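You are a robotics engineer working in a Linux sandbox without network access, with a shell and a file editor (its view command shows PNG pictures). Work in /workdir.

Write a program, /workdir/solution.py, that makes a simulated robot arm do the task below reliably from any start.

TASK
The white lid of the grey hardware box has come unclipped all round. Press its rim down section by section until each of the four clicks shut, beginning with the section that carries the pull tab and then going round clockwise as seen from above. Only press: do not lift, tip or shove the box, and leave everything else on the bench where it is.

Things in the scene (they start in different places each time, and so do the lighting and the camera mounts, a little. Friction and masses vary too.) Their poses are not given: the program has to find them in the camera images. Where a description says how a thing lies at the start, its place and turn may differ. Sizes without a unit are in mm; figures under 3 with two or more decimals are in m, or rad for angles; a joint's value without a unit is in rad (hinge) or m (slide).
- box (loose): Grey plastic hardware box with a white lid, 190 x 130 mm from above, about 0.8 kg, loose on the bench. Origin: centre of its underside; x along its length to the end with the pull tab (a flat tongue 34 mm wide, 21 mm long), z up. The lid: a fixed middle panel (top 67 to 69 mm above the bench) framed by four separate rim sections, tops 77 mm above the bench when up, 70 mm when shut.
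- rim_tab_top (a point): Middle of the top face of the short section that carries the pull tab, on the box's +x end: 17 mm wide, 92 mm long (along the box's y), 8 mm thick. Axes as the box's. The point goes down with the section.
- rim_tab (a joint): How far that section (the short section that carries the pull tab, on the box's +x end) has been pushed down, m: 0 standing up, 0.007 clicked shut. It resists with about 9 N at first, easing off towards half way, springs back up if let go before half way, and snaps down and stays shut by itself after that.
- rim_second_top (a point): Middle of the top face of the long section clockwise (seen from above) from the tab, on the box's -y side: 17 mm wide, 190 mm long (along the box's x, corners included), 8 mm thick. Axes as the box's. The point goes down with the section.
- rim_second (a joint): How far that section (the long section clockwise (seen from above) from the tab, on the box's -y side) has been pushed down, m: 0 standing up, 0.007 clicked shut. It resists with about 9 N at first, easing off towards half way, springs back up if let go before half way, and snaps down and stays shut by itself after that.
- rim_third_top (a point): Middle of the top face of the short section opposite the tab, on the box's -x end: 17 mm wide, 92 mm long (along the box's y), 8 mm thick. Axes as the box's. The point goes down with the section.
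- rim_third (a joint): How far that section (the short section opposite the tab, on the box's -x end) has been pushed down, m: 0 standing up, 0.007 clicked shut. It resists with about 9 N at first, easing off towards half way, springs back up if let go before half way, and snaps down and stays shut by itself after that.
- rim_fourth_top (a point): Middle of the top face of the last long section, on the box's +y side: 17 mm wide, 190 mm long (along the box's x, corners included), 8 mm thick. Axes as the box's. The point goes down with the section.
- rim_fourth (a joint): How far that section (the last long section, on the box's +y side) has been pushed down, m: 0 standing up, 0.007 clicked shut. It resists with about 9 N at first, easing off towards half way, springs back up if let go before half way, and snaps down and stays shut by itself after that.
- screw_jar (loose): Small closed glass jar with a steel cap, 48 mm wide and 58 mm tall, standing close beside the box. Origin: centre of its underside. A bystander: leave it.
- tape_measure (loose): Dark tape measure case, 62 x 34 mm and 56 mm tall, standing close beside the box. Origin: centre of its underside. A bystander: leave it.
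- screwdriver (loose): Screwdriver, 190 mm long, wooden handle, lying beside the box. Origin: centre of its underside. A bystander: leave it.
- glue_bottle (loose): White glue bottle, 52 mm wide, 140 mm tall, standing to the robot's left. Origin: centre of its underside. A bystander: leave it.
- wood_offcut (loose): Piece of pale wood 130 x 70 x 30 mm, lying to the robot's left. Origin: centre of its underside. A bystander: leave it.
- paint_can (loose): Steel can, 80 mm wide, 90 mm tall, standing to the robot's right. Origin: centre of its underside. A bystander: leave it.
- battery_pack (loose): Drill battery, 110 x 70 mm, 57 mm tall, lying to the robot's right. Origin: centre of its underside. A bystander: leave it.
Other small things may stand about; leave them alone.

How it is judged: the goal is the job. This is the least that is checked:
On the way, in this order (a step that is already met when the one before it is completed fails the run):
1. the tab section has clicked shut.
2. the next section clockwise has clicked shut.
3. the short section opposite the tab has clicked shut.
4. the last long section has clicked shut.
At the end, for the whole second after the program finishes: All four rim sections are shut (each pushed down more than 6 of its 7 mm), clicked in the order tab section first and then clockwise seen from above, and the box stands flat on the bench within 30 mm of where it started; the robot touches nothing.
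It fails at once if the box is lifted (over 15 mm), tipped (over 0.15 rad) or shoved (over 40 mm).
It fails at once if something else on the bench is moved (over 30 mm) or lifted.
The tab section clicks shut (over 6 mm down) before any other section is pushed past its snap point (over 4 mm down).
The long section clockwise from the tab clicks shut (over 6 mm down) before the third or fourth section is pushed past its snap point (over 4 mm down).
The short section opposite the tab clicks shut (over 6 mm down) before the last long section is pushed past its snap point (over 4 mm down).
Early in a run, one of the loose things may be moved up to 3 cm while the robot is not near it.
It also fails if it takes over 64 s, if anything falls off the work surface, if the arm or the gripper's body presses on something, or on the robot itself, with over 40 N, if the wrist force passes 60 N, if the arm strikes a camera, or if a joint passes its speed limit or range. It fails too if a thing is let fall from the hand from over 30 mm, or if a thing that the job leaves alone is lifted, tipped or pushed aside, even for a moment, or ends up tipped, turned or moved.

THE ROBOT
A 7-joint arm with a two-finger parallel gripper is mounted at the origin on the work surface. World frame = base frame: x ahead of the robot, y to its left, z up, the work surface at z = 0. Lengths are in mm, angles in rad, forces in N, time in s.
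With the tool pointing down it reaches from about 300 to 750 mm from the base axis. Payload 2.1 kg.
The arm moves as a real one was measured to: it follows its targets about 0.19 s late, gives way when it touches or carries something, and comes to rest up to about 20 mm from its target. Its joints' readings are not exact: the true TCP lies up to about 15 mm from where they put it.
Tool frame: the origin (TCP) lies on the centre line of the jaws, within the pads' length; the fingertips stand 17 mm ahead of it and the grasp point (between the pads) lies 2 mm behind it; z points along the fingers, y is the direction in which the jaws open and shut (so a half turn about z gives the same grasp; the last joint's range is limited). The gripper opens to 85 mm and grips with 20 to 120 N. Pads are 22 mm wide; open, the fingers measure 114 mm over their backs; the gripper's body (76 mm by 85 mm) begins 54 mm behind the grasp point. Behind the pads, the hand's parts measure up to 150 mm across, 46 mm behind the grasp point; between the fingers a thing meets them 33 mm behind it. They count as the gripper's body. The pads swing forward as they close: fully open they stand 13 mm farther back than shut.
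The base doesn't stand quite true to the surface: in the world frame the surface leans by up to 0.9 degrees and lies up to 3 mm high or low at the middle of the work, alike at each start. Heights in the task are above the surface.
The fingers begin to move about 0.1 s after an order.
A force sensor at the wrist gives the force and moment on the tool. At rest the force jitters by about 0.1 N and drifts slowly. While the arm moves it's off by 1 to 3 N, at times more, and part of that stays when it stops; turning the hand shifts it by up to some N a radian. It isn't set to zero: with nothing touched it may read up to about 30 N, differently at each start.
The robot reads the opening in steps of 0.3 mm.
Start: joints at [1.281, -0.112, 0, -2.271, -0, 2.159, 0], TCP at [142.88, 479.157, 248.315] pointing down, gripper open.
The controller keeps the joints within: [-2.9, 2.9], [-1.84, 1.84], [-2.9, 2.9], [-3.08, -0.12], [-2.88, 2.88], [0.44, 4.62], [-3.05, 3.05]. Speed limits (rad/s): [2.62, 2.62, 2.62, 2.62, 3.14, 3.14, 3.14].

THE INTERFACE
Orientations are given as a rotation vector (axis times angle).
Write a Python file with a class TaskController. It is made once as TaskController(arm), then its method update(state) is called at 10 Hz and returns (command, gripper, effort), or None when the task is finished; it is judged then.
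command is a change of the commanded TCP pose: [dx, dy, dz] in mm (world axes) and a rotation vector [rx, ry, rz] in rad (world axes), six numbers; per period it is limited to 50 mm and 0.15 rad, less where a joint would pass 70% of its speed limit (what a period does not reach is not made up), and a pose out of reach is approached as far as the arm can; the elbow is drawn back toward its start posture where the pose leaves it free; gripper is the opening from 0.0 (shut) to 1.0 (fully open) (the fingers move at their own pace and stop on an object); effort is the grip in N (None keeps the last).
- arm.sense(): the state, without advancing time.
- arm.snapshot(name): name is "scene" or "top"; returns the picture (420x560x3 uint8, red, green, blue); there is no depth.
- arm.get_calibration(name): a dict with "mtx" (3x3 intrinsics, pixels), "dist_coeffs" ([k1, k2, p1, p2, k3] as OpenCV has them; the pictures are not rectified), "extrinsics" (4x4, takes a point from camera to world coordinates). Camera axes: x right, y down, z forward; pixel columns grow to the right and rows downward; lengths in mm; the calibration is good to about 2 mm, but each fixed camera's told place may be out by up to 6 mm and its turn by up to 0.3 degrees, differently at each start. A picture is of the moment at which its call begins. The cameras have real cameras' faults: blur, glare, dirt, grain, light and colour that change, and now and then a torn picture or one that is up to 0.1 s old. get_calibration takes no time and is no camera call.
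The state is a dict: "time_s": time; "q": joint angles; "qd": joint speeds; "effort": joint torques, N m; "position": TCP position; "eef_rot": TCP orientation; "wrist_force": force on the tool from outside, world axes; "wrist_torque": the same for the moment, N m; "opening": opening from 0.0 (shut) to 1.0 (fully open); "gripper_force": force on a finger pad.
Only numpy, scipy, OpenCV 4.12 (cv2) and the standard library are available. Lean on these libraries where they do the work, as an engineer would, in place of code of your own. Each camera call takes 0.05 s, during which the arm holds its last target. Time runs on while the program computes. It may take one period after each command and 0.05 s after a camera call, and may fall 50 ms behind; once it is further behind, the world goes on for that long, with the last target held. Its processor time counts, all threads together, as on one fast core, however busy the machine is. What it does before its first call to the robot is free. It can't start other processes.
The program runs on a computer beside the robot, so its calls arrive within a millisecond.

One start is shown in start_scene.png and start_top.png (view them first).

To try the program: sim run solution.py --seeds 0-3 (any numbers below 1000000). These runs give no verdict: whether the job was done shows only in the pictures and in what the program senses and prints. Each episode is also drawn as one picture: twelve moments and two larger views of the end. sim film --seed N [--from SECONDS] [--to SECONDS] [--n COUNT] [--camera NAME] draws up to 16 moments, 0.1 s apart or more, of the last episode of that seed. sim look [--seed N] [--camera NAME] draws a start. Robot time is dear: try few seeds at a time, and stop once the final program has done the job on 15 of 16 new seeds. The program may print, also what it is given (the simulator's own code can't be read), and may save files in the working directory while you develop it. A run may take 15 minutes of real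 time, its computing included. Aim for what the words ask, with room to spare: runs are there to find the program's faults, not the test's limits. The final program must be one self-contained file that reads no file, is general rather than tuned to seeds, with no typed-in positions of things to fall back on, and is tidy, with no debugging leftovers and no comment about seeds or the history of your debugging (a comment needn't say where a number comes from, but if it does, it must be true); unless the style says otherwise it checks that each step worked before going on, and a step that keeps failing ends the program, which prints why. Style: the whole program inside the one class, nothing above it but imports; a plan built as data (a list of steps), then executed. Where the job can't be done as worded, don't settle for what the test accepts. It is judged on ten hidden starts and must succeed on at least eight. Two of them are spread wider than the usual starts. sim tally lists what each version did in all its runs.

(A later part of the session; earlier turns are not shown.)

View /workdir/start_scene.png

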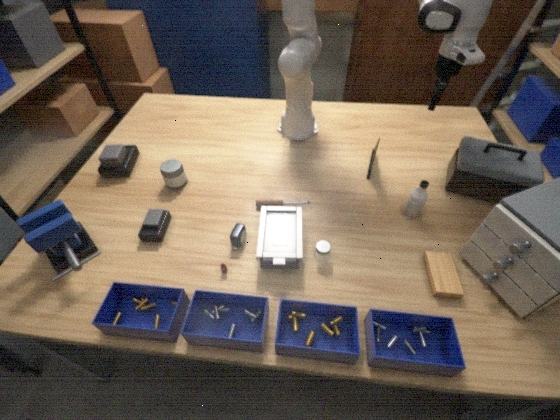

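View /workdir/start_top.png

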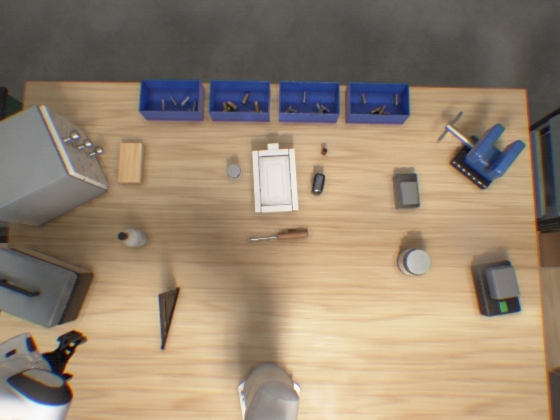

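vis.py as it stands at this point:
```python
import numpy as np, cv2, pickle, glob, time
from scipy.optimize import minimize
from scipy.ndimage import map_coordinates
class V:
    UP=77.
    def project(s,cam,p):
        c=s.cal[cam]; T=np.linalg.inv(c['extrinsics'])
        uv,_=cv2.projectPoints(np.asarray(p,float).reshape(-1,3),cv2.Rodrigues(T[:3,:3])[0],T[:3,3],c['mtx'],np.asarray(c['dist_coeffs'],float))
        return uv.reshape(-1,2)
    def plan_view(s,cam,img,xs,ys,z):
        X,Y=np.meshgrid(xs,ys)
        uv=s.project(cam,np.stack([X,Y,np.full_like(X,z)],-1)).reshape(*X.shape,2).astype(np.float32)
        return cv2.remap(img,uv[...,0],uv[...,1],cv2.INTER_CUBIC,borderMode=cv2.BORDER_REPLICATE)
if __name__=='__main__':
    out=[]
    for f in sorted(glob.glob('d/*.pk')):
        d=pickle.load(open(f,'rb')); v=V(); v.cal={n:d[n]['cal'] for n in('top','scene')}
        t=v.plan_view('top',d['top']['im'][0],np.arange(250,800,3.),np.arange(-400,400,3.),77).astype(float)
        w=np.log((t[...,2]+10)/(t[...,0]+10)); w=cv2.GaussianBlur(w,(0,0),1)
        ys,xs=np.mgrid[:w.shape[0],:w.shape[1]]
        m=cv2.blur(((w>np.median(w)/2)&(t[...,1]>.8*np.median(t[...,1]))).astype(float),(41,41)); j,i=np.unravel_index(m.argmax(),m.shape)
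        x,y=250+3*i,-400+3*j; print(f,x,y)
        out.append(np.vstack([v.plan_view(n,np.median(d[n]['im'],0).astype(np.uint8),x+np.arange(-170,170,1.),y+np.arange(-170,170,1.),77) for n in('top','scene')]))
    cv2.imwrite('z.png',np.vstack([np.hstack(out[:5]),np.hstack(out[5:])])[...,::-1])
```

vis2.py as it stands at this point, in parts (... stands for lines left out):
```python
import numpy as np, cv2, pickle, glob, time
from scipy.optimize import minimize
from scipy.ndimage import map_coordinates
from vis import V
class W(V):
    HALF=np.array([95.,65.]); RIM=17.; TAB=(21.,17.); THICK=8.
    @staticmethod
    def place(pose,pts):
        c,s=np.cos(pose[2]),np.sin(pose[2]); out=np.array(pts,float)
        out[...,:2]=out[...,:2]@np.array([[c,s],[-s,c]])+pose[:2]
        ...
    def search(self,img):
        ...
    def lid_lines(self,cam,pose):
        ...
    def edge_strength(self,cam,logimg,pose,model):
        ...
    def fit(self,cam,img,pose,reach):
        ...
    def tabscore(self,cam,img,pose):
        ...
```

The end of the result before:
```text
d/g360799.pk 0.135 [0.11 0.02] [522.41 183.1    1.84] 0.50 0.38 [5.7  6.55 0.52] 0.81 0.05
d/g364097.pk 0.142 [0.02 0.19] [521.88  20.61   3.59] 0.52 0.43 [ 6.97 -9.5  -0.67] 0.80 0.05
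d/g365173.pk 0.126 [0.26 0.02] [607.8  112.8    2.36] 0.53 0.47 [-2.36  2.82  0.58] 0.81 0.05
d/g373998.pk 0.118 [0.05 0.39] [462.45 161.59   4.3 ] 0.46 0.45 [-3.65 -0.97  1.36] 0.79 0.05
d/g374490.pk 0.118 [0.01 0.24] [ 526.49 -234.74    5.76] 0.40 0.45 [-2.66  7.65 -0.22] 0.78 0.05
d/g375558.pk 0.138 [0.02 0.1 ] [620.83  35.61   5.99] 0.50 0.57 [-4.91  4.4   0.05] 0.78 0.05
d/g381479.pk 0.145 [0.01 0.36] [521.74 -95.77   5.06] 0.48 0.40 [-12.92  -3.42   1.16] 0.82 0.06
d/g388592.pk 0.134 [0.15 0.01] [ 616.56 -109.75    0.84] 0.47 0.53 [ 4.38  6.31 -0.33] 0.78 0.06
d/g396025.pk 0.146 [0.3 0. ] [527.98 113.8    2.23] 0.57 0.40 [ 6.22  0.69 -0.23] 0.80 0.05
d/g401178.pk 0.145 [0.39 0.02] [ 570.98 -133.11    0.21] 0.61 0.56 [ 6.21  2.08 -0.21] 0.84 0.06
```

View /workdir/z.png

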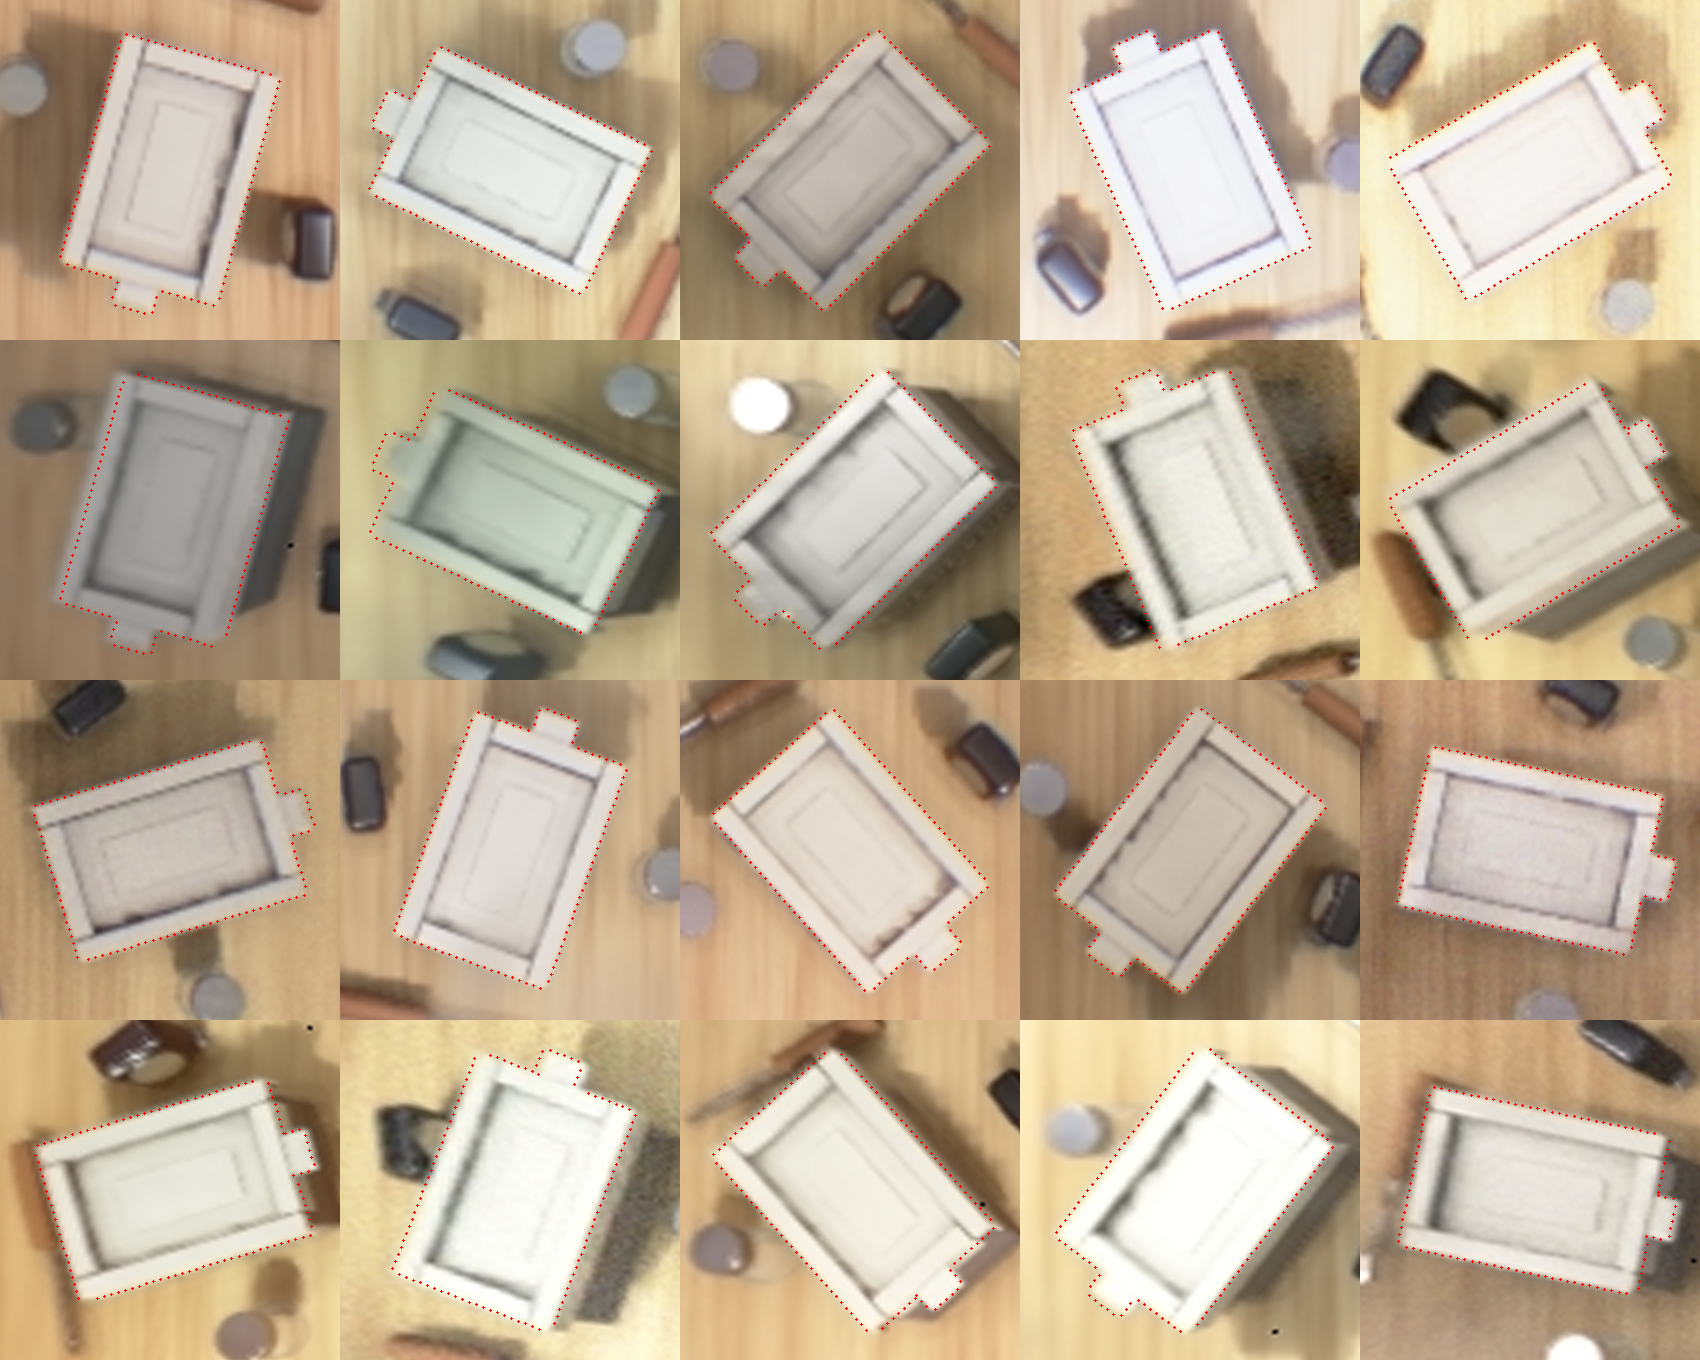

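```bash
cd /workdir; mkdir -p e; python3 - <<'E'
src=open('vis.py').read().split("if __name__")[0]+open('vis2.py').read().split("if __name__")[0].replace('from vis import V','')
src+='''
from scipy.spatial.transform import Rotation as R
class TaskController(W):
    def __init__(s,arm):
        s.arm=arm; s.cal={n:arm.get_calibration(n) for n in('top','scene')}; s.g=s.run(); s.log=[]; s.pics=[]; s.cmd=np.zeros(3); s.tag=''
        s.R=R.from_rotvec([np.pi,0,0])
    def update(s,st):
        s.st=st
        c=next(s.g,None)
        if c is None:
            pickle.dump(dict(log=s.log,pics=s.pics,cal=s.cal),open('/workdir/e/x.pk','wb')); return None
        s.cmd=s.cmd+c[:3]; s.log.append((s.tag,st,s.cmd))
        return c,0.,60
    def shot(s,n): return np.median([s.arm.snapshot(n) for _ in range(3)],0).astype(np.float32)
    def err(s,g): return np.r_[g-s.st['position'],(s.R*R.from_rotvec(s.st['eef_rot']).inv()).as_rotvec()]
    def wait(s,n):
        for _ in range(n): yield np.zeros(6)
    def move(s,g,it=8):
        s.tag='move'
        e=s.err(g); n=int(max(np.linalg.norm(e[:3])/20,np.linalg.norm(e[3:])/.07,3))+1
        w=np.sin(np.pi*(np.arange(n)+.5)/n); w/=w.sum()
        for k in w: yield e*k
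        yield from s.wait(4)
        s.tag='servo'
        for _ in range(it): yield s.err(g)*.25
    def down(s,g,F,v):
        s.tag='tare'; f=[]
        for _ in range(3): f.append(s.st['wrist_force']); yield np.zeros(6)
        f=np.mean(f,0); s.tag='down'
        while s.st['wrist_force'][2]-f[2]<F and s.st['position'][2]>60:
            e=s.err(g)*.2; e[2]=-v; yield e
        s.tag='hold'; yield from s.wait(5)
    def pic(s): s.pics.append((s.st,s.shot('scene'),s.shot('top')))
    def run(s):
        im=s.shot('top'); p,_=s.search(im)
        c=[s.fit('top',im,p+[0,0,a],3)[0] for a in (0,np.pi)]
        p=max(c,key=lambda x:s.tabscore('top',im,x)); print(p)
        yield np.zeros(6)
        yield from s.move(np.r_[p[:2],220],0)
        g=np.r_[p[:2],120]
        yield from s.move(g,12); s.pic()
        yield from s.down(g,4,1.5); s.pic()
        yield from s.move(g,0)
        for q in [(86,0),(0,-56)]:
            g=s.place(p,[*q,120])
            yield from s.move(g); s.pic()
            yield from s.down(g,16,1.2); s.pic()
            s.tag='up'
            for _ in range(20): yield np.array([0,0,1.5,0,0,0])
            yield from s.move(g,0)
'''
open('exp.py','w').write(src)
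E
sim run exp.py --seeds 1
cat > show.py <<'E'
import pickle,numpy as np,sys
from scipy.spatial.transform import Rotation as R
np.set_printoptions(precision=1,suppress=True,linewidth=200,floatmode='fixed')
d=pickle.load(open(sys.argv[1],'rb')); s0=d['log'][0][1]
for t,s,c in d['log']:
    print('%.1f'%s['time_s'],t,s['position'],c+s0['position']-s['position'],s['wrist_force']-s0['wrist_force'],(R.from_rotvec(s['eef_rot'])*R.from_rotvec([np.pi,0,0]).inv()).as_rotvec()*57.3)
E
python3 show.py e/x.pk
```

```text
seed 1: ran (32.36 s, 0.81 s of it while the program computed)
  peaks (forces smoothed over 0.04 s; joint_speed as a share of its limit): {'wrist_N': 19.55, 'joint_speed': 0.25}
  printed:
    [521.88111624  20.61260635   3.58592453]
seed 1 drawn, picture: /workdir/pics/film_11_1.png
1 run
0.0  [142.2 476.9 244.8] [0.0 0.0 0.0] [0.0 0.0 0.0] [-0.3  0.4 73.4]
1.1 move [142.2 476.9 244.8] [ 1.0 -1.3 -0.1] [ 0.1 -0.1  0.0] [-0.3  0.4 73.4]
1.2 move [142.2 476.9 244.8] [ 4.1 -5.0 -0.3] [-0.2  0.0  0.1] [-0.3  0.4 73.4]
1.3 move [142.3 476.8 244.7] [  9.2 -11.1  -0.6] [-0.2  0.4  0.1] [-0.3  0.4 73.4]
1.4 move [143.3 476.0 244.1] [ 15.3 -18.8  -0.5] [-0.2  0.3  0.3] [-0.3  0.5 73.2]
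1.5 move [146.6 473.5 242.6] [ 21.1 -27.2   0.5] [-0.0  1.3 -0.4] [-0.4  0.7 72.8]
1.6 move [152.6 468.6 240.4] [ 25.9 -35.3   2.0] [-0.8  0.8  0.1] [-0.6  1.0 71.9]
1.7 move [160.9 460.9 238.6] [ 30.1 -42.6   3.0] [-0.6  1.7 -0.9] [-0.7  1.3 70.5]
1.8 move [171.0 450.4 237.5] [ 34.0 -49.0   3.1] [-1.2  0.3 -0.1] [-0.7  1.5 68.7]
1.9 move [182.7 437.4 237.1] [ 37.8 -54.5   2.6] [-0.5  1.2  2.6] [-0.6  1.7 66.5]
2.0 move [196.1 421.9 236.9] [ 41.0 -59.1   1.7] [-0.2  0.5 -0.3] [-0.6  1.8 64.1]
2.1 move [211.0 404.2 236.6] [ 43.8 -62.6   0.8] [-1.6  0.6  0.2] [-0.7  1.9 61.3]
2.2 move [227.1 384.5 236.1] [ 46.2 -65.3   0.1] [ 0.7  1.2 -0.9] [-0.7  2.0 58.3]
2.3 move [244.3 363.3 235.5] [ 48.3 -67.2  -0.5] [1.2 1.3 0.0] [-0.8  2.0 55.1]
2.4 move [262.2 341.0 234.6] [ 50.0 -68.4  -1.0] [-0.6  0.3  0.9] [-0.8  2.0 51.6]
2.5 move [280.8 317.7 233.7] [ 51.2 -69.0  -1.3] [-0.6 -0.1 -0.1] [-0.7  2.0 48.0]
2.6 move [299.7 293.8 232.7] [ 52.2 -68.9  -1.6] [-0.5  1.3 -1.5] [-0.6  1.9 44.3]
2.7 move [318.6 269.4 231.7] [ 52.9 -68.1  -1.9] [-0.2  0.0  2.0] [-0.5  1.8 40.5]
2.8 move [337.5 245.1 230.7] [ 53.2 -66.8  -2.1] [-1.7 -0.7  2.4] [-0.3  1.7 36.7]
2.9 move [355.5 220.7 230.1] [ 53.8 -64.8  -2.8] [ 0.4  0.5 -1.0] [-0.1  1.5 32.9]
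3.0 move [371.7 196.5 229.6] [ 55.3 -61.8  -3.4] [-2.6 -1.0  0.2] [ 0.3  1.2 29.1]
3.1 move [386.7 173.0 228.6] [ 56.9 -58.3  -3.5] [-1.7 -1.5 -1.1] [ 0.6  1.0 25.3]
3.2 move [402.2 150.7 227.9] [ 56.9 -54.6  -3.8] [-0.3 -1.3  0.1] [ 0.8  0.7 21.7]
3.3 move [418.1 129.5 227.4] [ 55.0 -50.3  -4.2] [-0.5  0.4 -0.7] [ 0.7  0.5 18.4]
3.4 move [433.8 109.2 226.7] [ 51.8 -45.0  -4.4] [-3.1 -0.4 -0.4] [ 0.3  0.3 15.4]
3.5 move [448.6  90.3 225.8] [ 47.8 -39.2  -4.2] [-1.5 -0.5  0.8] [-0.0  0.2 12.6]
3.6 move [462.0  74.1 224.8] [ 43.5 -33.7  -3.8] [-2.2 -0.7 -0.7] [-0.2  0.2  9.9]
3.7 move [474.0  60.1 223.8] [ 38.6 -28.3  -3.2] [-1.6 -0.3 -1.1] [-0.3  0.3  7.4]
3.8 move [484.7  48.1 222.7] [ 33.0 -22.5  -2.5] [-0.6  0.1 -0.7] [-0.4  0.3  5.3]
3.9 move [494.0  38.1 221.6] [ 26.9 -16.2  -1.6] [-1.8  0.1 -0.6] [-0.5  0.3  3.5]
4.0 move [501.6  29.7 220.6] [20.3 -9.1 -0.6] [-2.2 -0.0 -1.5] [-0.5  0.3  2.1]
4.1 move [507.4  23.3 219.6] [14.5 -2.7  0.4] [-0.8  0.2  0.0] [-0.6  0.3  1.0]
4.2 move [511.2  19.6 218.9] [10.7  1.0  1.1] [-1.3 -0.2  0.3] [-0.7  0.3  0.4]
4.3 move [513.1  18.7 218.4] [8.8 1.9 1.6] [-1.5 -0.5  0.0] [-0.8  0.3  0.2]
4.4 move [513.9  19.2 218.2] [8.0 1.4 1.8] [-1.6  0.3  0.1] [-0.8  0.3  0.2]
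4.5 move [514.1  19.9 218.2] [ 8.5  0.8 -7.6] [-1.9 -0.0  0.1] [-0.8  0.3  0.2]
4.6 move [514.2  20.2 218.3] [ 10.4   0.7 -32.2] [-1.8  0.2  0.1] [-0.8  0.3  0.3]
4.7 move [514.1  20.4 216.8] [ 12.8   0.7 -61.1] [-1.7 -0.3  0.6] [-0.7  0.4  0.1]
4.8 move [516.7  21.1 209.4] [ 12.2   0.2 -78.2] [-1.3 -0.6  2.0] [-0.5  0.1 -0.2]
4.9 move [519.7  22.4 190.7] [ 10.0  -1.0 -68.9] [-1.2  1.0  1.5] [-0.2 -0.1 -0.5]
5.0 move [521.2  23.0 163.5] [  8.5  -1.7 -41.8] [-3.2 -1.2 -0.2] [ 0.0 -0.0 -0.6]
5.1 move [521.4  22.5 137.5] [  8.3  -1.1 -15.7] [-3.2  0.2 -1.4] [-0.1  0.4 -0.6]
5.2 move [521.4  21.5 120.9] [ 8.2 -0.2  0.9] [-1.8 -0.9 -1.4] [-0.4  0.9 -0.7]
5.3 move [521.4  21.1 114.9] [8.2 0.3 6.9] [-1.8  0.7 -1.4] [-0.5  1.0 -0.7]
5.4 servo [522.1  21.1 115.1] [7.4 0.1 7.9] [-1.8 -0.1  0.1] [-0.4  0.9 -0.7]
5.5 servo [523.4  21.1 115.9] [5.8 0.0 8.2] [-1.7 -0.1  0.1] [-0.3  0.8 -0.7]
5.6 servo [524.1  21.1 116.4] [ 4.5 -0.1  8.5] [-1.1  0.1  0.2] [-0.2  0.7 -0.7]
5.7 servo [524.8  21.2 117.1] [ 3.1 -0.3  8.5] [-1.9  0.2  0.0] [-0.1  0.6 -0.6]
5.8 servo [525.4  21.2 118.2] [ 1.6 -0.6  8.0] [-1.9  0.3 -0.1] [-0.0  0.4 -0.5]
5.9 servo [526.0  21.3 119.3] [ 0.0 -0.8  6.9] [-1.6 -0.1 -0.1] [ 0.1  0.3 -0.4]
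6.0 servo [526.4  21.4 120.4] [-1.6 -1.1  5.7] [-2.1  0.2 -0.1] [ 0.2  0.1 -0.3]
6.1 servo [526.7  21.5 121.2] [-3.1 -1.5  4.6] [-1.6 -0.2  0.2] [ 0.3  0.1 -0.2]
6.2 servo [526.4  21.7 121.5] [-3.9 -1.9  4.0] [-1.4  0.2 -0.2] [ 0.4  0.0 -0.1]
6.3 servo [525.6  21.9 121.3] [-4.0 -2.5  3.8] [-1.9  0.5  0.1] [ 0.5 -0.0 -0.1]
6.4 servo [524.4  22.2 120.9] [-3.5 -3.1  4.1] [-1.8  0.4 -0.3] [ 0.5 -0.0 -0.1]
6.5 servo [523.3  22.4 120.4] [-2.7 -3.7  4.5] [-1.9  0.2 -0.1] [ 0.6 -0.0 -0.1]
6.6 tare [522.3  22.5 120.0] [-1.7 -3.8  4.8] [-1.4  0.2 -0.0] [ 0.6  0.0 -0.1]
7.0 tare [521.0  21.8 120.0] [-0.4 -3.2  4.9] [-1.6  0.5  0.1] [ 0.5 -0.0  0.1]
7.1 tare [521.0  22.0 120.0] [-0.4 -3.3  4.8] [-1.5  0.3 -0.1] [ 0.6 -0.0  0.1]
7.2 down [521.0  22.1 120.0] [-0.2 -3.7  3.4] [-1.5  0.2 -0.3] [ 0.6 -0.0  0.1]
7.3 down [521.0  22.0 119.9] [-0.1 -4.0  1.9] [-1.6  0.0  0.0] [ 0.6 -0.0  0.2]
7.4 down [521.0  21.8 119.8] [ 0.1 -4.0  0.6] [-2.0 -0.1  0.4] [ 0.5 -0.0  0.2]
7.5 down [520.8  21.5 119.3] [ 0.6 -3.8 -0.4] [-1.6 -0.1  0.5] [ 0.5 -0.1  0.3]
7.6 down [520.4  21.1 118.7] [ 1.3 -3.6 -1.3] [-1.8 -0.1  0.0] [ 0.4 -0.1  0.4]
7.7 down [520.0  20.9 118.0] [ 2.1 -3.4 -2.2] [-2.0 -0.2  0.3] [ 0.4 -0.1  0.5]
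7.8 down [519.6  20.6 117.4] [ 2.9 -3.2 -3.1] [-1.4 -0.4  0.4] [ 0.3 -0.1  0.6]
7.9 down [519.2  20.5 116.9] [ 3.8 -3.0 -4.1] [-1.5  0.0  0.0] [ 0.3 -0.2  0.7]
8.0 down [519.0  20.4 116.5] [ 4.6 -2.8 -5.1] [-1.4 -0.1 -0.0] [ 0.3 -0.2  0.7]
8.1 down [518.9  20.3 115.9] [ 5.3 -2.7 -6.0] [-2.0  0.5  0.5] [ 0.2 -0.2  0.7]
8.2 down [519.0  20.3 114.8] [ 5.8 -2.6 -6.5] [-1.1  0.3  0.1] [ 0.2 -0.2  0.6]
8.3 down [519.0  20.3 113.3] [ 6.3 -2.5 -6.4] [-1.9 -0.0  0.0] [ 0.1 -0.2  0.5]
8.4 down [519.0  20.4 111.5] [ 6.9 -2.6 -6.2] [-1.8 -0.2 -0.0] [ 0.1 -0.1  0.4]
8.5 down [519.0  20.4 109.7] [ 7.5 -2.6 -5.9] [-1.8  0.2 -0.0] [ 0.0 -0.1  0.3]
8.6 down [519.0  20.5 108.1] [ 8.1 -2.6 -5.7] [-1.9  0.1 -0.0] [ 0.0 -0.1  0.2]
8.7 down [519.1  20.5 106.4] [ 8.6 -2.6 -5.6] [-2.0  0.2 -0.1] [-0.0 -0.0  0.1]
8.8 down [519.1  20.5 104.9] [ 9.1 -2.6 -5.5] [-1.4  0.2  0.1] [-0.0 -0.0  0.0]
8.9 down [519.2  20.5 103.4] [ 9.5 -2.6 -5.5] [-1.9 -0.2  0.3] [-0.0 -0.0  0.0]
9.0 down [519.4  20.5 101.8] [ 9.9 -2.5 -5.5] [-2.1  0.3 -0.1] [-0.0 -0.0 -0.0]
9.1 down [519.5  20.4 100.3] [10.3 -2.5 -5.4] [-1.4 -0.1 -0.2] [-0.0 -0.0 -0.0]
9.2 down [519.6  20.4  98.7] [10.6 -2.4 -5.4] [-1.6 -0.0  0.5] [-0.0 -0.0 -0.0]
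9.3 down [519.7  20.4  97.2] [10.9 -2.4 -5.4] [-1.6  0.4  0.3] [-0.0 -0.0 -0.0]
9.4 down [520.0  20.4  95.8] [11.0 -2.4 -5.4] [-1.9 -0.1  0.1] [-0.0 -0.0 -0.0]
9.5 down [520.4  20.5  94.3] [10.9 -2.4 -5.5] [-1.7  0.2 -0.4] [-0.0 -0.0 -0.0]
9.6 down [520.8  20.5  92.9] [10.6 -2.3 -5.5] [-1.4  0.4  0.4] [-0.0 -0.0 -0.0]
9.7 down [521.2  20.5  91.4] [10.4 -2.3 -5.6] [-1.8 -0.2  0.3] [-0.0 -0.0 -0.0]
9.8 down [521.8  20.5  90.9] [ 9.8 -2.3 -6.5] [-2.9  0.1  2.7] [-0.0 -0.1 -0.0]
9.9 hold [521.9  20.5  90.8] [ 9.8 -2.3 -6.5] [-5.0  0.1  5.9] [-0.0 -0.1 -0.0]
10.0 hold [521.9  20.5  90.8] [ 9.8 -2.3 -6.5] [-5.1 -0.1  6.0] [-0.0 -0.1 -0.0]
10.1 hold [521.9  20.5  90.8] [ 9.8 -2.3 -6.5] [-5.2 -0.0  6.4] [-0.0 -0.1 -0.0]
10.2 hold [521.8  20.5  90.8] [ 9.8 -2.3 -6.4] [-5.2 -0.2  6.9] [-0.0 -0.1 -0.0]
10.3 hold [521.8  20.5  90.8] [ 9.8 -2.3 -6.4] [-5.4  0.1  7.1] [-0.0 -0.1 -0.0]
10.4 move [521.9  20.5  90.8] [ 9.8 -2.3 -2.2] [-5.7  0.0  7.5] [-0.0 -0.1 -0.0]
10.8 move [521.9  20.5  90.8] [ 9.8 -2.2  8.2] [-6.3 -0.1  7.7] [-0.0 -0.1 -0.0]
10.9 move [522.0  20.5  90.9] [ 9.7 -2.2 18.4] [-6.3  0.0  5.8] [-0.0 -0.1 -0.0]
11.0 move [522.8  20.6  91.5] [ 8.8 -2.2 22.0] [-2.2  0.4  0.5] [-0.0 -0.2  0.0]
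11.1 move [526.7  20.9  94.8] [ 4.9 -2.6 18.8] [-2.6  0.2  0.1] [-0.0 -0.6  0.0]
11.2 move [529.8  21.2  99.9] [ 1.9 -2.9 13.6] [-1.4 -0.0 -0.4] [-0.0 -0.8  0.0]
11.3 move [531.3  21.4 104.6] [ 0.4 -3.0  9.0] [-1.2  0.3  0.6] [ 0.0 -1.0  0.0]
11.4 move [531.6  21.3 107.1] [ 0.1 -3.0  6.5] [-1.4  0.3  0.4] [ 0.0 -1.1  0.0]
11.5 move [531.5  21.3 107.7] [-8.2 -6.6  7.1] [-1.6  0.1  0.2] [ 0.0 -1.1  0.0]
11.6 move [531.4  21.2 107.6] [-29.9 -15.9  10.2] [-1.5  0.1 -0.0] [ 0.0 -1.1  0.0]
11.7 move [530.5  20.3 107.5] [-56.0 -26.6  14.2] [-1.0  0.0  0.1] [ 0.0 -0.9 -0.0]
11.8 move [524.0  16.4 107.1] [-71.3 -32.1  17.6] [0.4 0.3 0.3] [-0.0 -0.6 -0.3]
11.9 move [508.3   8.2 107.5] [-64.0 -27.5  18.4] [-1.7  0.9  0.6] [-0.2  0.0 -0.9]
12.0 move [487.3  -2.5 110.1] [-43.0 -16.8  15.8] [-0.7 -0.6  0.6] [-0.3  0.6 -1.2]
12.1 move [468.1 -11.8 114.5] [-23.8  -7.5  11.4] [-2.1 -0.3 -0.1] [-0.2  0.8 -1.4]
12.2 move [455.7 -16.0 119.0] [-11.4  -3.3   6.9] [-2.3 -0.1 -0.2] [-0.2  0.7 -1.5]
12.3 move [449.8 -16.1 122.0] [-5.5 -3.3  3.9] [-2.2  1.0  0.5] [-0.1  0.5 -1.5]
12.4 servo [447.4 -15.9 123.1] [-3.9 -3.5  2.1] [-1.8  0.0  0.2] [-0.1  0.5 -1.5]
12.5 servo [446.6 -15.8 122.8] [-3.7 -3.7  1.6] [-1.9  0.2  0.3] [-0.1  0.5 -1.5]
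12.6 servo [445.9 -15.8 122.3] [-3.4 -3.9  1.5] [-1.3  0.0  0.4] [-0.1  0.6 -1.3]
12.7 servo [445.0 -15.8 121.7] [-2.6 -4.1  1.8] [-1.9  0.2  0.6] [-0.1  0.7 -1.0]
12.8 servo [443.9 -15.7 120.9] [-1.5 -4.3  2.3] [-2.1  0.1  0.6] [-0.1  0.8 -0.7]
12.9 servo [443.0 -15.7 120.2] [-0.2 -4.5  2.9] [-1.7  0.2  0.0] [-0.1  0.9 -0.4]
13.0 servo [442.5 -15.7 119.8] [ 0.7 -4.6  3.4] [-1.4  0.3  0.3] [-0.1  0.9 -0.1]
13.1 servo [442.6 -15.9 119.5] [ 1.0 -4.5  3.9] [-1.8  0.1  0.2] [-0.1  0.8  0.1]
13.2 tare [442.9 -16.3 119.3] [ 0.7 -4.2  4.1] [-2.0  0.0  0.2] [-0.1  0.6  0.2]
13.6 tare [443.4 -16.8 119.4] [ 0.2 -3.6  3.9] [-1.5  0.3  0.3] [-0.1  0.3  0.2]
13.7 tare [443.4 -16.8 119.4] [ 0.2 -3.7  3.9] [-1.5  0.3  0.2] [-0.1  0.2  0.3]
13.8 down [443.4 -16.7 119.5] [ 0.4 -3.6  2.7] [-1.7  0.3  0.3] [-0.1  0.2  0.3]
13.9 down [443.4 -16.8 119.5] [ 0.6 -3.5  1.5] [-1.4  0.5 -0.1] [-0.1  0.2  0.3]
14.0 down [443.5 -16.8 119.3] [ 0.6 -3.4  0.4] [-1.7  0.4  0.1] [-0.1  0.2  0.3]
14.1 down [443.4 -16.8 119.0] [ 0.9 -3.3 -0.5] [-1.4  0.2 -0.0] [-0.1  0.1  0.3]
14.2 down [443.1 -16.8 118.4] [ 1.4 -3.2 -1.1] [-1.5  0.4  0.4] [-0.1  0.0  0.3]
14.3 down [442.8 -16.8 117.9] [ 2.0 -3.1 -1.8] [-1.7 -0.2  0.4] [-0.1 -0.0  0.3]
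14.4 down [442.5 -16.8 117.4] [ 2.6 -3.0 -2.5] [-2.0  0.1  0.2] [-0.1 -0.1  0.3]
14.5 down [442.3 -16.8 117.0] [ 3.2 -2.9 -3.2] [-1.9  0.5 -0.4] [-0.1 -0.2  0.3]
14.6 down [442.1 -16.8 116.6] [ 3.8 -2.8 -4.1] [-1.8  0.5 -0.1] [-0.1 -0.2  0.3]
14.7 down [442.0 -16.8 116.3] [ 4.4 -2.7 -5.0] [-1.7  0.3 -0.0] [-0.1 -0.2  0.3]
14.8 down [442.0 -16.8 115.9] [ 4.9 -2.6 -5.8] [-1.5  0.5  0.0] [-0.1 -0.3  0.3]
14.9 down [442.0 -16.9 115.1] [ 5.3 -2.5 -6.2] [-1.5  0.2  0.4] [-0.1 -0.3  0.3]
15.0 down [442.0 -16.9 113.9] [ 5.7 -2.4 -6.2] [-1.8 -0.1 -0.1] [-0.1 -0.2  0.3]
15.1 down [442.0 -16.9 112.5] [ 6.2 -2.2 -6.0] [-1.5  0.3  0.0] [-0.1 -0.2  0.3]
15.2 down [441.9 -16.9 111.1] [ 6.7 -2.1 -5.7] [-1.8 -0.0  0.2] [-0.2 -0.1  0.3]
15.3 down [441.9 -17.0 109.7] [ 7.2 -1.9 -5.6] [-1.5  0.3 -0.4] [-0.2 -0.1  0.3]
15.4 down [441.9 -17.0 108.4] [ 7.7 -1.8 -5.5] [-1.4 -0.1  0.0] [-0.2 -0.1  0.3]
15.5 down [442.0 -17.0 107.1] [ 8.1 -1.7 -5.4] [-1.6 -0.1  0.2] [-0.2 -0.1  0.3]
15.6 down [442.0 -17.0 105.9] [ 8.4 -1.5 -5.3] [-1.8 -0.1  0.0] [-0.2 -0.0  0.3]
15.7 down [442.1 -17.0 104.6] [ 8.7 -1.3 -5.3] [-1.9  0.3 -0.1] [-0.2 -0.0  0.3]
15.8 down [442.2 -17.1 103.4] [ 9.0 -1.2 -5.2] [-1.8  0.5 -0.3] [-0.2 -0.0  0.3]
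15.9 down [442.3 -17.1 102.1] [ 9.3 -1.0 -5.2] [-2.2  0.2 -0.0] [-0.2 -0.0  0.3]
16.0 down [442.4 -17.1 100.9] [ 9.6 -0.8 -5.2] [-2.0  0.1  0.4] [-0.2 -0.0  0.3]
16.1 down [442.5 -17.1  99.7] [ 9.8 -0.7 -5.1] [-1.8 -0.4 -0.3] [-0.2 -0.0  0.3]
16.2 down [442.6 -17.1  98.4] [10.0 -0.5 -5.1] [-1.8  0.3  0.0] [-0.2 -0.0  0.3]
16.3 down [442.7 -17.1  98.1] [10.3 -0.3 -6.0] [-3.6  0.3  3.1] [-0.2 -0.0  0.3]
16.4 down [442.7 -17.1  98.1] [10.6 -0.2 -7.2] [-3.4 -0.0  3.1] [-0.2 -0.0  0.3]
16.5 down [442.7 -17.1  98.0] [10.9 -0.0 -8.3] [-3.7 -0.2  4.0] [-0.2 -0.0  0.2]
16.6 down [442.7 -17.1  97.9] [11.2  0.1 -9.4] [-4.1 -0.1  4.6] [-0.1 -0.0  0.1]
16.7 down [442.7 -17.1  97.8] [ 11.5   0.3 -10.5] [-4.6  0.0  6.0] [-0.1 -0.0  0.1]
16.8 down [442.7 -17.1  97.8] [ 11.8   0.4 -11.6] [-5.1 -0.3  6.9] [-0.1 -0.0  0.0]
16.9 down [442.7 -17.1  97.7] [ 12.1   0.6 -12.8] [-5.5 -0.2  7.8] [-0.1 -0.0 -0.0]
17.0 down [442.7 -17.1  97.6] [ 12.4   0.7 -13.9] [-5.9 -0.5  8.8] [-0.0 -0.0 -0.0]
17.1 down [442.8 -17.1  97.1] [ 12.6   0.8 -14.5] [-4.1 -0.5  3.0] [-0.0 -0.0 -0.1]
17.2 down [443.5 -16.8  93.8] [ 12.0   0.6 -12.5] [-2.6  0.1  1.6] [-0.0 -0.1 -0.1]
17.3 down [444.4 -16.4  91.1] [ 11.1   0.3 -10.9] [-7.8 -1.9  8.7] [-0.0 -0.1 -0.1]
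17.4 down [445.6 -16.5  91.0] [  9.7   0.4 -12.1] [-8.8 -1.1 11.3] [-0.0 -0.3 -0.1]
17.5 down [445.6 -16.6  91.0] [  9.4   0.5 -13.3] [-6.7 -0.1 10.5] [-0.0 -0.3 -0.1]
17.6 down [445.6 -16.5  91.0] [  9.1   0.5 -14.5] [-7.0 -0.1 11.1] [-0.0 -0.3 -0.1]
17.7 down [445.6 -16.5  91.0] [  8.8   0.5 -15.7] [-7.3 -0.3 11.7] [-0.0 -0.3 -0.1]
17.8 down [445.6 -16.5  91.0] [  8.6   0.6 -16.9] [-7.4 -0.1 12.4] [-0.0 -0.3 -0.1]
17.9 down [445.6 -16.5  91.0] [  8.3   0.6 -18.0] [-7.6 -0.1 13.4] [-0.0 -0.2 -0.1]
18.0 down [445.5 -16.5  90.9] [  8.1   0.7 -19.2] [-8.2 -0.3 13.9] [-0.0 -0.2 -0.1]
18.1 down [445.5 -16.5  90.9] [  7.8   0.7 -20.4] [-8.2 -0.2 16.0] [-0.0 -0.2 -0.1]
18.2 down [445.5 -16.5  90.9] [  7.6   0.7 -21.6] [-7.9 -0.6 15.9] [-0.0 -0.2 -0.1]
18.3 down [445.5 -16.5  90.9] [  7.4   0.8 -22.7] [-7.4 -0.4 16.0] [-0.0 -0.2 -0.1]
18.4 hold [445.5 -16.5  90.9] [  7.4   0.7 -22.7] [-8.1 -0.4 16.8] [-0.0 -0.2 -0.1]
18.5 hold [445.5 -16.5  90.8] [  7.4   0.7 -22.7] [-9.0 -0.9 19.1] [ 0.0 -0.2 -0.1]
18.6 hold [445.5 -16.5  90.8] [  7.4   0.7 -22.7] [-8.1 -0.8 17.0] [ 0.0 -0.2 -0.1]
18.7 hold [445.5 -16.5  90.8] [  7.4   0.7 -22.7] [-8.2 -0.5 18.0] [ 0.0 -0.2 -0.1]
18.8 hold [445.5 -16.5  90.8] [  7.4   0.7 -22.7] [-7.8 -0.9 16.8] [ 0.0 -0.2 -0.1]
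18.9 up [445.5 -16.5  90.8] [  7.4   0.7 -21.2] [-8.8 -0.9 19.6] [ 0.0 -0.2 -0.1]
19.3 up [445.5 -16.5  90.8] [  7.4   0.7 -19.7] [-7.9 -1.1 17.0] [ 0.0 -0.2 -0.1]
19.4 up [445.5 -16.5  90.8] [  7.4   0.7 -18.2] [-8.9 -0.8 19.2] [ 0.0 -0.2 -0.1]
19.5 up [445.5 -16.5  90.8] [  7.4   0.7 -16.7] [-8.1 -0.6 17.5] [ 0.0 -0.2 -0.1]
19.6 up [445.5 -16.5  90.9] [  7.3   0.8 -15.2] [-8.0 -0.7 16.8] [ 0.0 -0.2 -0.1]
19.7 up [445.5 -16.5  90.9] [  7.3   0.7 -13.7] [-8.0 -1.0 15.7] [ 0.0 -0.2 -0.1]
19.8 up [445.6 -16.5  90.9] [  7.3   0.7 -12.3] [-8.4 -0.8 15.7] [ 0.0 -0.2 -0.1]
19.9 up [445.6 -16.5  90.9] [  7.3   0.8 -10.8] [-7.6 -0.6 14.3] [ 0.0 -0.2 -0.1]
20.0 up [445.6 -16.5  91.0] [ 7.3  0.7 -9.3] [-8.4 -0.8 14.9] [ 0.0 -0.2 -0.1]
20.1 up [445.6 -16.5  91.0] [ 7.3  0.8 -7.9] [-8.6 -0.6 13.5] [ 0.0 -0.3 -0.1]
20.2 up [445.6 -16.5  91.0] [ 7.3  0.8 -6.4] [-7.4 -0.4 11.1] [ 0.0 -0.3 -0.1]
20.3 up [445.6 -16.6  91.0] [ 7.3  0.8 -4.9] [-7.7 -0.8 10.4] [ 0.0 -0.3 -0.1]
20.4 up [445.6 -16.5  91.1] [ 7.2  0.8 -3.4] [-8.1 -0.7 10.9] [ 0.0 -0.3 -0.1]
20.5 up [445.6 -16.6  91.1] [ 7.3  0.8 -2.0] [-6.1 -0.6  8.4] [ 0.0 -0.3 -0.1]
20.6 up [445.6 -16.6  91.1] [ 7.3  0.8 -0.5] [-5.5 -1.0  6.5] [ 0.0 -0.3 -0.1]
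20.7 up [445.6 -16.6  91.2] [7.3 0.8 1.0] [-5.0 -1.2  5.1] [ 0.0 -0.3 -0.1]
20.8 up [445.6 -16.6  91.2] [7.3 0.8 2.4] [-4.7 -1.0  4.1] [ 0.0 -0.2 -0.1]
20.9 up [445.6 -16.6  91.2] [7.3 0.8 3.9] [-4.8 -1.4  3.9] [ 0.0 -0.2 -0.1]
21.0 up [446.1 -16.3  91.6] [6.7 0.5 5.1] [-1.9 -0.0 -0.2] [ 0.0 -0.3 -0.1]
21.1 up [447.4 -15.7  92.4] [ 5.5 -0.1  5.8] [-1.8 -0.1  0.3] [ 0.0 -0.4  0.0]
21.2 move [448.5 -15.4  93.1] [ 3.7 -0.6  9.0] [-1.4  0.1 -0.3] [ 0.0 -0.5  0.0]
21.3 move [449.2 -15.3  93.7] [ 1.5 -1.0 17.9] [-1.6  0.2 -0.2] [ 0.0 -0.5  0.1]
21.4 move [449.5 -15.3  94.4] [-0.4 -1.3 26.7] [-1.7  0.1 -0.5] [ 0.0 -0.4  0.1]
21.5 move [449.4 -15.3  96.8] [-0.8 -1.5 28.2] [-2.0  0.4 -0.2] [ 0.0 -0.1  0.0]
21.6 move [449.3 -15.5 102.9] [-0.7 -1.3 22.1] [-1.9 -0.4 -0.4] [0.1 0.2 0.0]
21.7 move [449.4 -15.6 110.9] [-0.9 -1.1 14.1] [-1.5  0.4  0.7] [ 0.1  0.2 -0.0]
21.8 move [449.4 -15.8 117.3] [-0.9 -1.0  7.8] [-1.6  0.1  0.8] [ 0.1  0.1 -0.0]
21.9 move [449.4 -15.7 120.5] [-0.9 -1.0  4.6] [-1.9  0.3  0.9] [ 0.1  0.0 -0.0]
22.0 move [449.3 -15.7 121.0] [3.8 7.2 3.9] [-1.8  0.0 -0.1] [ 0.1  0.0 -0.0]
22.1 move [449.2 -15.7 121.0] [16.1 28.9  3.7] [-2.0 -0.2 -0.3] [ 0.1  0.1 -0.0]
22.2 move [449.3 -14.1 121.1] [30.9 54.1  3.3] [-1.7 -0.7 -0.5] [0.1 0.1 0.2]
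22.3 move [452.5  -6.3 122.7] [39.9 68.1  1.4] [-1.3 -1.0  0.1] [ 0.1 -0.2  0.4]
22.4 move [461.2  11.5 125.8] [35.8 58.7 -1.8] [-2.5 -1.9 -0.1] [ 0.1 -0.5  0.5]
22.5 move [472.9  36.5 128.3] [24.1 33.6 -4.3] [ 0.1 -0.1  0.4] [ 0.2 -0.8  0.7]
22.6 move [482.8  59.3 128.6] [14.2 10.8 -4.6] [-0.0  2.0  0.8] [ 0.3 -0.8  0.9]
22.7 move [488.5  71.4 126.5] [ 8.5 -1.3 -2.5] [-0.9  0.9  0.6] [ 0.5 -0.7  1.0]
22.8 move [491.0  73.4 123.9] [ 6.0 -3.3  0.1] [-1.2 -0.1  0.4] [ 0.5 -0.4  0.9]
22.9 servo [491.9  72.6 122.3] [ 6.6 -2.9  1.1] [-1.1  0.4  0.4] [ 0.5 -0.3  0.8]
23.0 servo [492.2  71.8 121.9] [ 7.7 -2.2  1.0] [-1.6  0.4  0.4] [ 0.5 -0.3  0.7]
23.1 servo [492.6  71.3 122.3] [ 8.6 -1.7  0.1] [-2.0  0.4  0.1] [ 0.5 -0.2  0.6]
23.2 servo [493.4  70.8 122.6] [ 8.9 -1.2 -0.9] [-1.5 -0.2  0.1] [ 0.5 -0.2  0.4]
23.3 servo [494.5  70.6 122.6] [ 8.6 -0.8 -1.6] [-1.5  0.2 -0.0] [ 0.5 -0.2  0.2]
23.4 servo [495.7  70.5 122.2] [ 8.0 -0.5 -1.7] [-2.0  0.1  0.3] [ 0.5 -0.1  0.0]
23.5 servo [496.8  70.5 121.5] [ 7.2 -0.3 -1.3] [-1.8  0.2  0.1] [ 0.5 -0.0 -0.1]
23.6 servo [497.6  70.8 120.6] [ 6.4 -0.6 -0.7] [-1.9  0.3 -0.1] [ 0.5  0.0 -0.2]
23.7 tare [498.2  71.4 119.9] [ 5.8 -1.2  0.1] [-1.8 -0.3  0.1] [ 0.5  0.1 -0.3]
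24.1 tare [498.9  72.3 119.0] [ 5.1 -2.1  0.9] [-1.6  0.1 -0.2] [ 0.3  0.1 -0.3]
24.2 tare [498.9  72.2 119.1] [ 5.0 -1.9  0.9] [-1.8 -0.1  0.1] [ 0.3  0.1 -0.3]
24.3 down [499.0  72.1 119.1] [ 4.8 -2.0 -0.3] [-1.6  0.1  0.1] [ 0.3  0.1 -0.3]
24.4 down [499.0  72.0 119.1] [ 4.5 -2.1 -1.5] [-1.6 -0.0  0.0] [ 0.3  0.1 -0.3]
24.5 down [498.9  72.0 118.9] [ 4.4 -2.2 -2.5] [-1.8  0.0  0.2] [ 0.3  0.2 -0.3]
24.6 down [498.7  71.9 118.3] [ 4.4 -2.3 -3.2] [-1.8  0.2  0.0] [ 0.2  0.2 -0.2]
24.7 down [498.3  71.7 117.4] [ 4.7 -2.2 -3.4] [-1.6  0.3 -0.3] [ 0.2  0.3 -0.2]
24.8 down [497.9  71.5 116.3] [ 5.1 -2.0 -3.6] [-1.2  0.5 -0.3] [ 0.1  0.4 -0.1]
24.9 down [497.4  71.3 115.2] [ 5.6 -1.9 -3.7] [-1.4 -0.2  0.4] [ 0.0  0.5 -0.1]
25.0 down [497.0  71.1 114.2] [ 6.2 -1.7 -3.8] [-1.2  0.3 -0.1] [-0.0  0.6 -0.0]
25.1 down [496.6  71.0 113.2] [ 6.9 -1.5 -4.1] [-1.6  0.3 -0.1] [-0.1  0.7 -0.0]
25.2 down [496.2  70.8 112.3] [ 7.6 -1.3 -4.4] [-1.3  0.2  0.1] [-0.1  0.8 -0.0]
25.3 down [496.1  70.8 111.5] [ 8.0 -1.1 -4.7] [-1.5  0.1  0.4] [-0.1  0.9 -0.0]
25.4 down [496.6  70.8 110.6] [ 7.7 -1.1 -5.0] [-1.6  0.4 -0.2] [-0.1  0.8 -0.0]
25.5 down [497.4  71.0 109.6] [ 7.0 -1.2 -5.3] [-1.7 -0.1  0.1] [-0.1  0.6 -0.0]
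25.6 down [498.2  71.1 108.5] [ 6.1 -1.3 -5.3] [-1.5 -0.0 -0.2] [-0.1  0.5 -0.0]
25.7 down [498.9  71.2 107.3] [ 5.2 -1.4 -5.3] [-1.6  0.0 -0.0] [-0.1  0.4 -0.0]
25.8 down [499.6  71.3 106.1] [ 4.2 -1.5 -5.4] [-1.6  0.0 -0.0] [-0.1  0.3 -0.0]
25.9 down [500.0  71.4 105.0] [ 3.3 -1.7 -5.4] [-1.6  0.4  0.1] [-0.1  0.2 -0.0]
26.0 down [500.3  71.4 103.8] [ 2.6 -1.7 -5.4] [-1.4  0.1  0.2] [-0.0  0.1 -0.0]
26.1 down [500.1  71.4 102.5] [ 2.3 -1.8 -5.4] [-0.7 -0.2  0.0] [-0.0  0.1 -0.0]
26.2 down [499.8  71.3 101.3] [ 2.2 -1.7 -5.3] [-1.8 -0.2 -0.1] [-0.0  0.0 -0.0]
26.3 down [499.3  71.3 100.1] [ 2.4 -1.7 -5.3] [-1.2  0.2 -0.1] [-0.0  0.0 -0.0]
26.4 down [499.0  71.2  99.2] [ 2.4 -1.7 -5.6] [-2.9  0.1  3.1] [-0.0 -0.0 -0.0]
26.5 down [499.0  71.2  99.1] [ 2.2 -1.7 -6.7] [-2.2 -0.0  2.6] [-0.0 -0.0  0.0]
26.6 down [499.0  71.2  98.9] [ 2.0 -1.7 -7.7] [-2.8 -0.2  3.5] [-0.0 -0.1  0.0]
26.7 down [499.0  71.3  98.8] [ 1.8 -1.7 -8.8] [-2.8 -0.2  4.8] [-0.0 -0.1  0.0]
26.8 down [499.0  71.2  98.7] [ 1.5 -1.7 -9.9] [-3.3 -0.1  5.7] [-0.0 -0.1  0.0]
26.9 down [499.0  71.3  98.6] [  1.3  -1.8 -11.0] [-3.3 -0.1  6.7] [-0.0 -0.2  0.0]
27.0 down [498.9  71.3  98.5] [  1.1  -1.8 -12.1] [-3.7 -0.2  7.4] [-0.0 -0.2  0.0]
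27.1 down [498.9  71.3  98.4] [  0.9  -1.8 -13.2] [-3.9  0.1  8.3] [-0.1 -0.2  0.0]
27.2 down [498.9  71.3  98.3] [  0.7  -1.8 -14.3] [-3.9 -0.1  8.8] [-0.1 -0.2  0.0]
27.3 down [498.9  71.3  97.9] [  0.5  -1.8 -15.1] [-3.4 -0.0  7.5] [-0.0 -0.3  0.0]
27.4 down [498.4  71.2  95.4] [  0.9  -1.8 -13.8] [-1.7  0.0  0.7] [-0.0 -0.3  0.0]
27.5 hold [497.6  71.0  91.5] [  1.7  -1.5 -10.0] [-8.8 -0.1 18.4] [-0.0 -0.2  0.0]
27.6 hold [497.5  71.0  91.9] [  1.8  -1.6 -10.4] [-3.1  0.2  7.2] [-0.0 -0.3  0.0]
27.7 hold [497.5  71.0  91.9] [  1.8  -1.6 -10.4] [-3.4 -0.1  7.1] [-0.0 -0.3  0.0]
27.8 hold [497.5  71.0  91.9] [  1.8  -1.6 -10.4] [-3.3 -0.1  7.5] [-0.1 -0.3  0.0]
27.9 hold [497.5  71.0  91.9] [  1.8  -1.6 -10.4] [-3.1  0.0  7.5] [-0.1 -0.3  0.0]
28.0 up [497.5  71.0  91.9] [ 1.8 -1.6 -8.9] [-3.1  0.2  7.6] [-0.1 -0.3  0.0]
28.4 up [497.5  71.0  91.9] [ 1.8 -1.6 -7.4] [-3.1  0.2  7.4] [-0.1 -0.3  0.0]
28.5 up [497.5  71.0  91.9] [ 1.8 -1.6 -5.9] [-3.1  0.0  7.4] [-0.1 -0.3  0.0]
28.6 up [497.5  71.0  91.9] [ 1.8 -1.6 -4.4] [-3.0  0.0  7.4] [-0.1 -0.3  0.0]
28.7 up [497.5  71.1  91.9] [ 1.8 -1.6 -2.9] [-3.0  0.1  7.0] [-0.1 -0.3  0.0]
28.8 up [497.5  71.1  92.0] [ 1.8 -1.6 -1.4] [-3.0  0.1  6.3] [-0.1 -0.3  0.0]
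28.9 up [497.5  71.0  92.0] [ 1.7 -1.6  0.1] [-3.0  0.1  5.7] [-0.1 -0.3  0.0]
29.0 up [497.5  71.1  92.1] [ 1.7 -1.7  1.5] [-2.8  0.2  4.9] [-0.1 -0.3  0.0]
29.1 up [497.6  71.1  92.1] [ 1.7 -1.7  3.0] [-3.0  0.2  3.8] [-0.1 -0.3  0.0]
29.2 up [497.6  71.1  92.1] [ 1.7 -1.7  4.4] [-2.7  0.3  3.1] [-0.1 -0.3  0.0]
29.3 up [497.6  71.1  92.2] [ 1.7 -1.7  5.9] [-2.8  0.0  2.3] [-0.1 -0.3  0.0]
29.4 up [497.6  71.1  92.2] [ 1.7 -1.7  7.4] [-2.7  0.0  1.4] [-0.1 -0.3  0.1]
29.5 up [497.6  71.1  92.2] [ 1.6 -1.7  8.8] [-1.7  0.2  0.6] [-0.1 -0.3  0.0]
29.6 up [497.7  71.0  92.4] [ 1.5 -1.6 10.2] [-1.1  0.3 -0.0] [-0.1 -0.3  0.0]
29.7 up [498.0  70.8  93.0] [ 1.2 -1.4 11.1] [-1.2  0.2 -0.2] [-0.1 -0.4  0.0]
29.8 up [498.6  70.8  94.1] [ 0.7 -1.4 11.5] [-1.9 -0.0 -0.2] [-0.1 -0.5  0.0]
29.9 up [499.2  70.9  95.5] [ 0.0 -1.5 11.5] [-1.2  0.3  0.4] [-0.1 -0.7  0.0]
30.0 up [499.6  71.0  97.0] [-0.3 -1.5 11.6] [-1.3  0.3 -0.2] [-0.1 -0.8  0.0]
30.1 up [499.6  71.0  98.5] [-0.3 -1.6 11.6] [-1.6  0.1  0.4] [-0.1 -0.8  0.0]
30.2 up [499.6  71.0 100.0] [-0.3 -1.6 11.6] [-2.0  0.1 -0.1] [-0.1 -0.8  0.0]
30.3 move [499.5  70.9 101.5] [-0.4 -1.5 12.8] [-1.8  0.2 -0.0] [-0.1 -0.8  0.0]
30.4 move [499.4  70.9 103.0] [-0.9 -1.4 17.8] [-1.3  0.4 -0.1] [-0.1 -0.8  0.0]
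30.5 move [498.9  70.8 104.7] [-1.1 -1.2 22.7] [-1.3  0.1 -0.5] [-0.1 -0.7  0.0]
30.6 move [498.1  70.6 107.5] [-0.5 -1.0 22.5] [-1.5  0.2 -0.3] [-0.1 -0.5  0.0]
30.7 move [497.7  70.5 112.5] [-0.0 -0.9 17.5] [-1.7  0.2  0.0] [-0.2 -0.2  0.0]
30.8 move [497.8  70.4 118.4] [-0.2 -0.8 11.6] [-2.2  0.0 -0.2] [-0.2 -0.1  0.0]
30.9 move [497.9  70.4 122.7] [-0.3 -0.8  7.3] [-1.8 -0.1  0.6] [-0.2 -0.2  0.0]
31.0 move [497.7  70.4 124.5] [-0.1 -0.8  5.6] [-1.4  0.0  0.0] [-0.2 -0.2  0.0]
```

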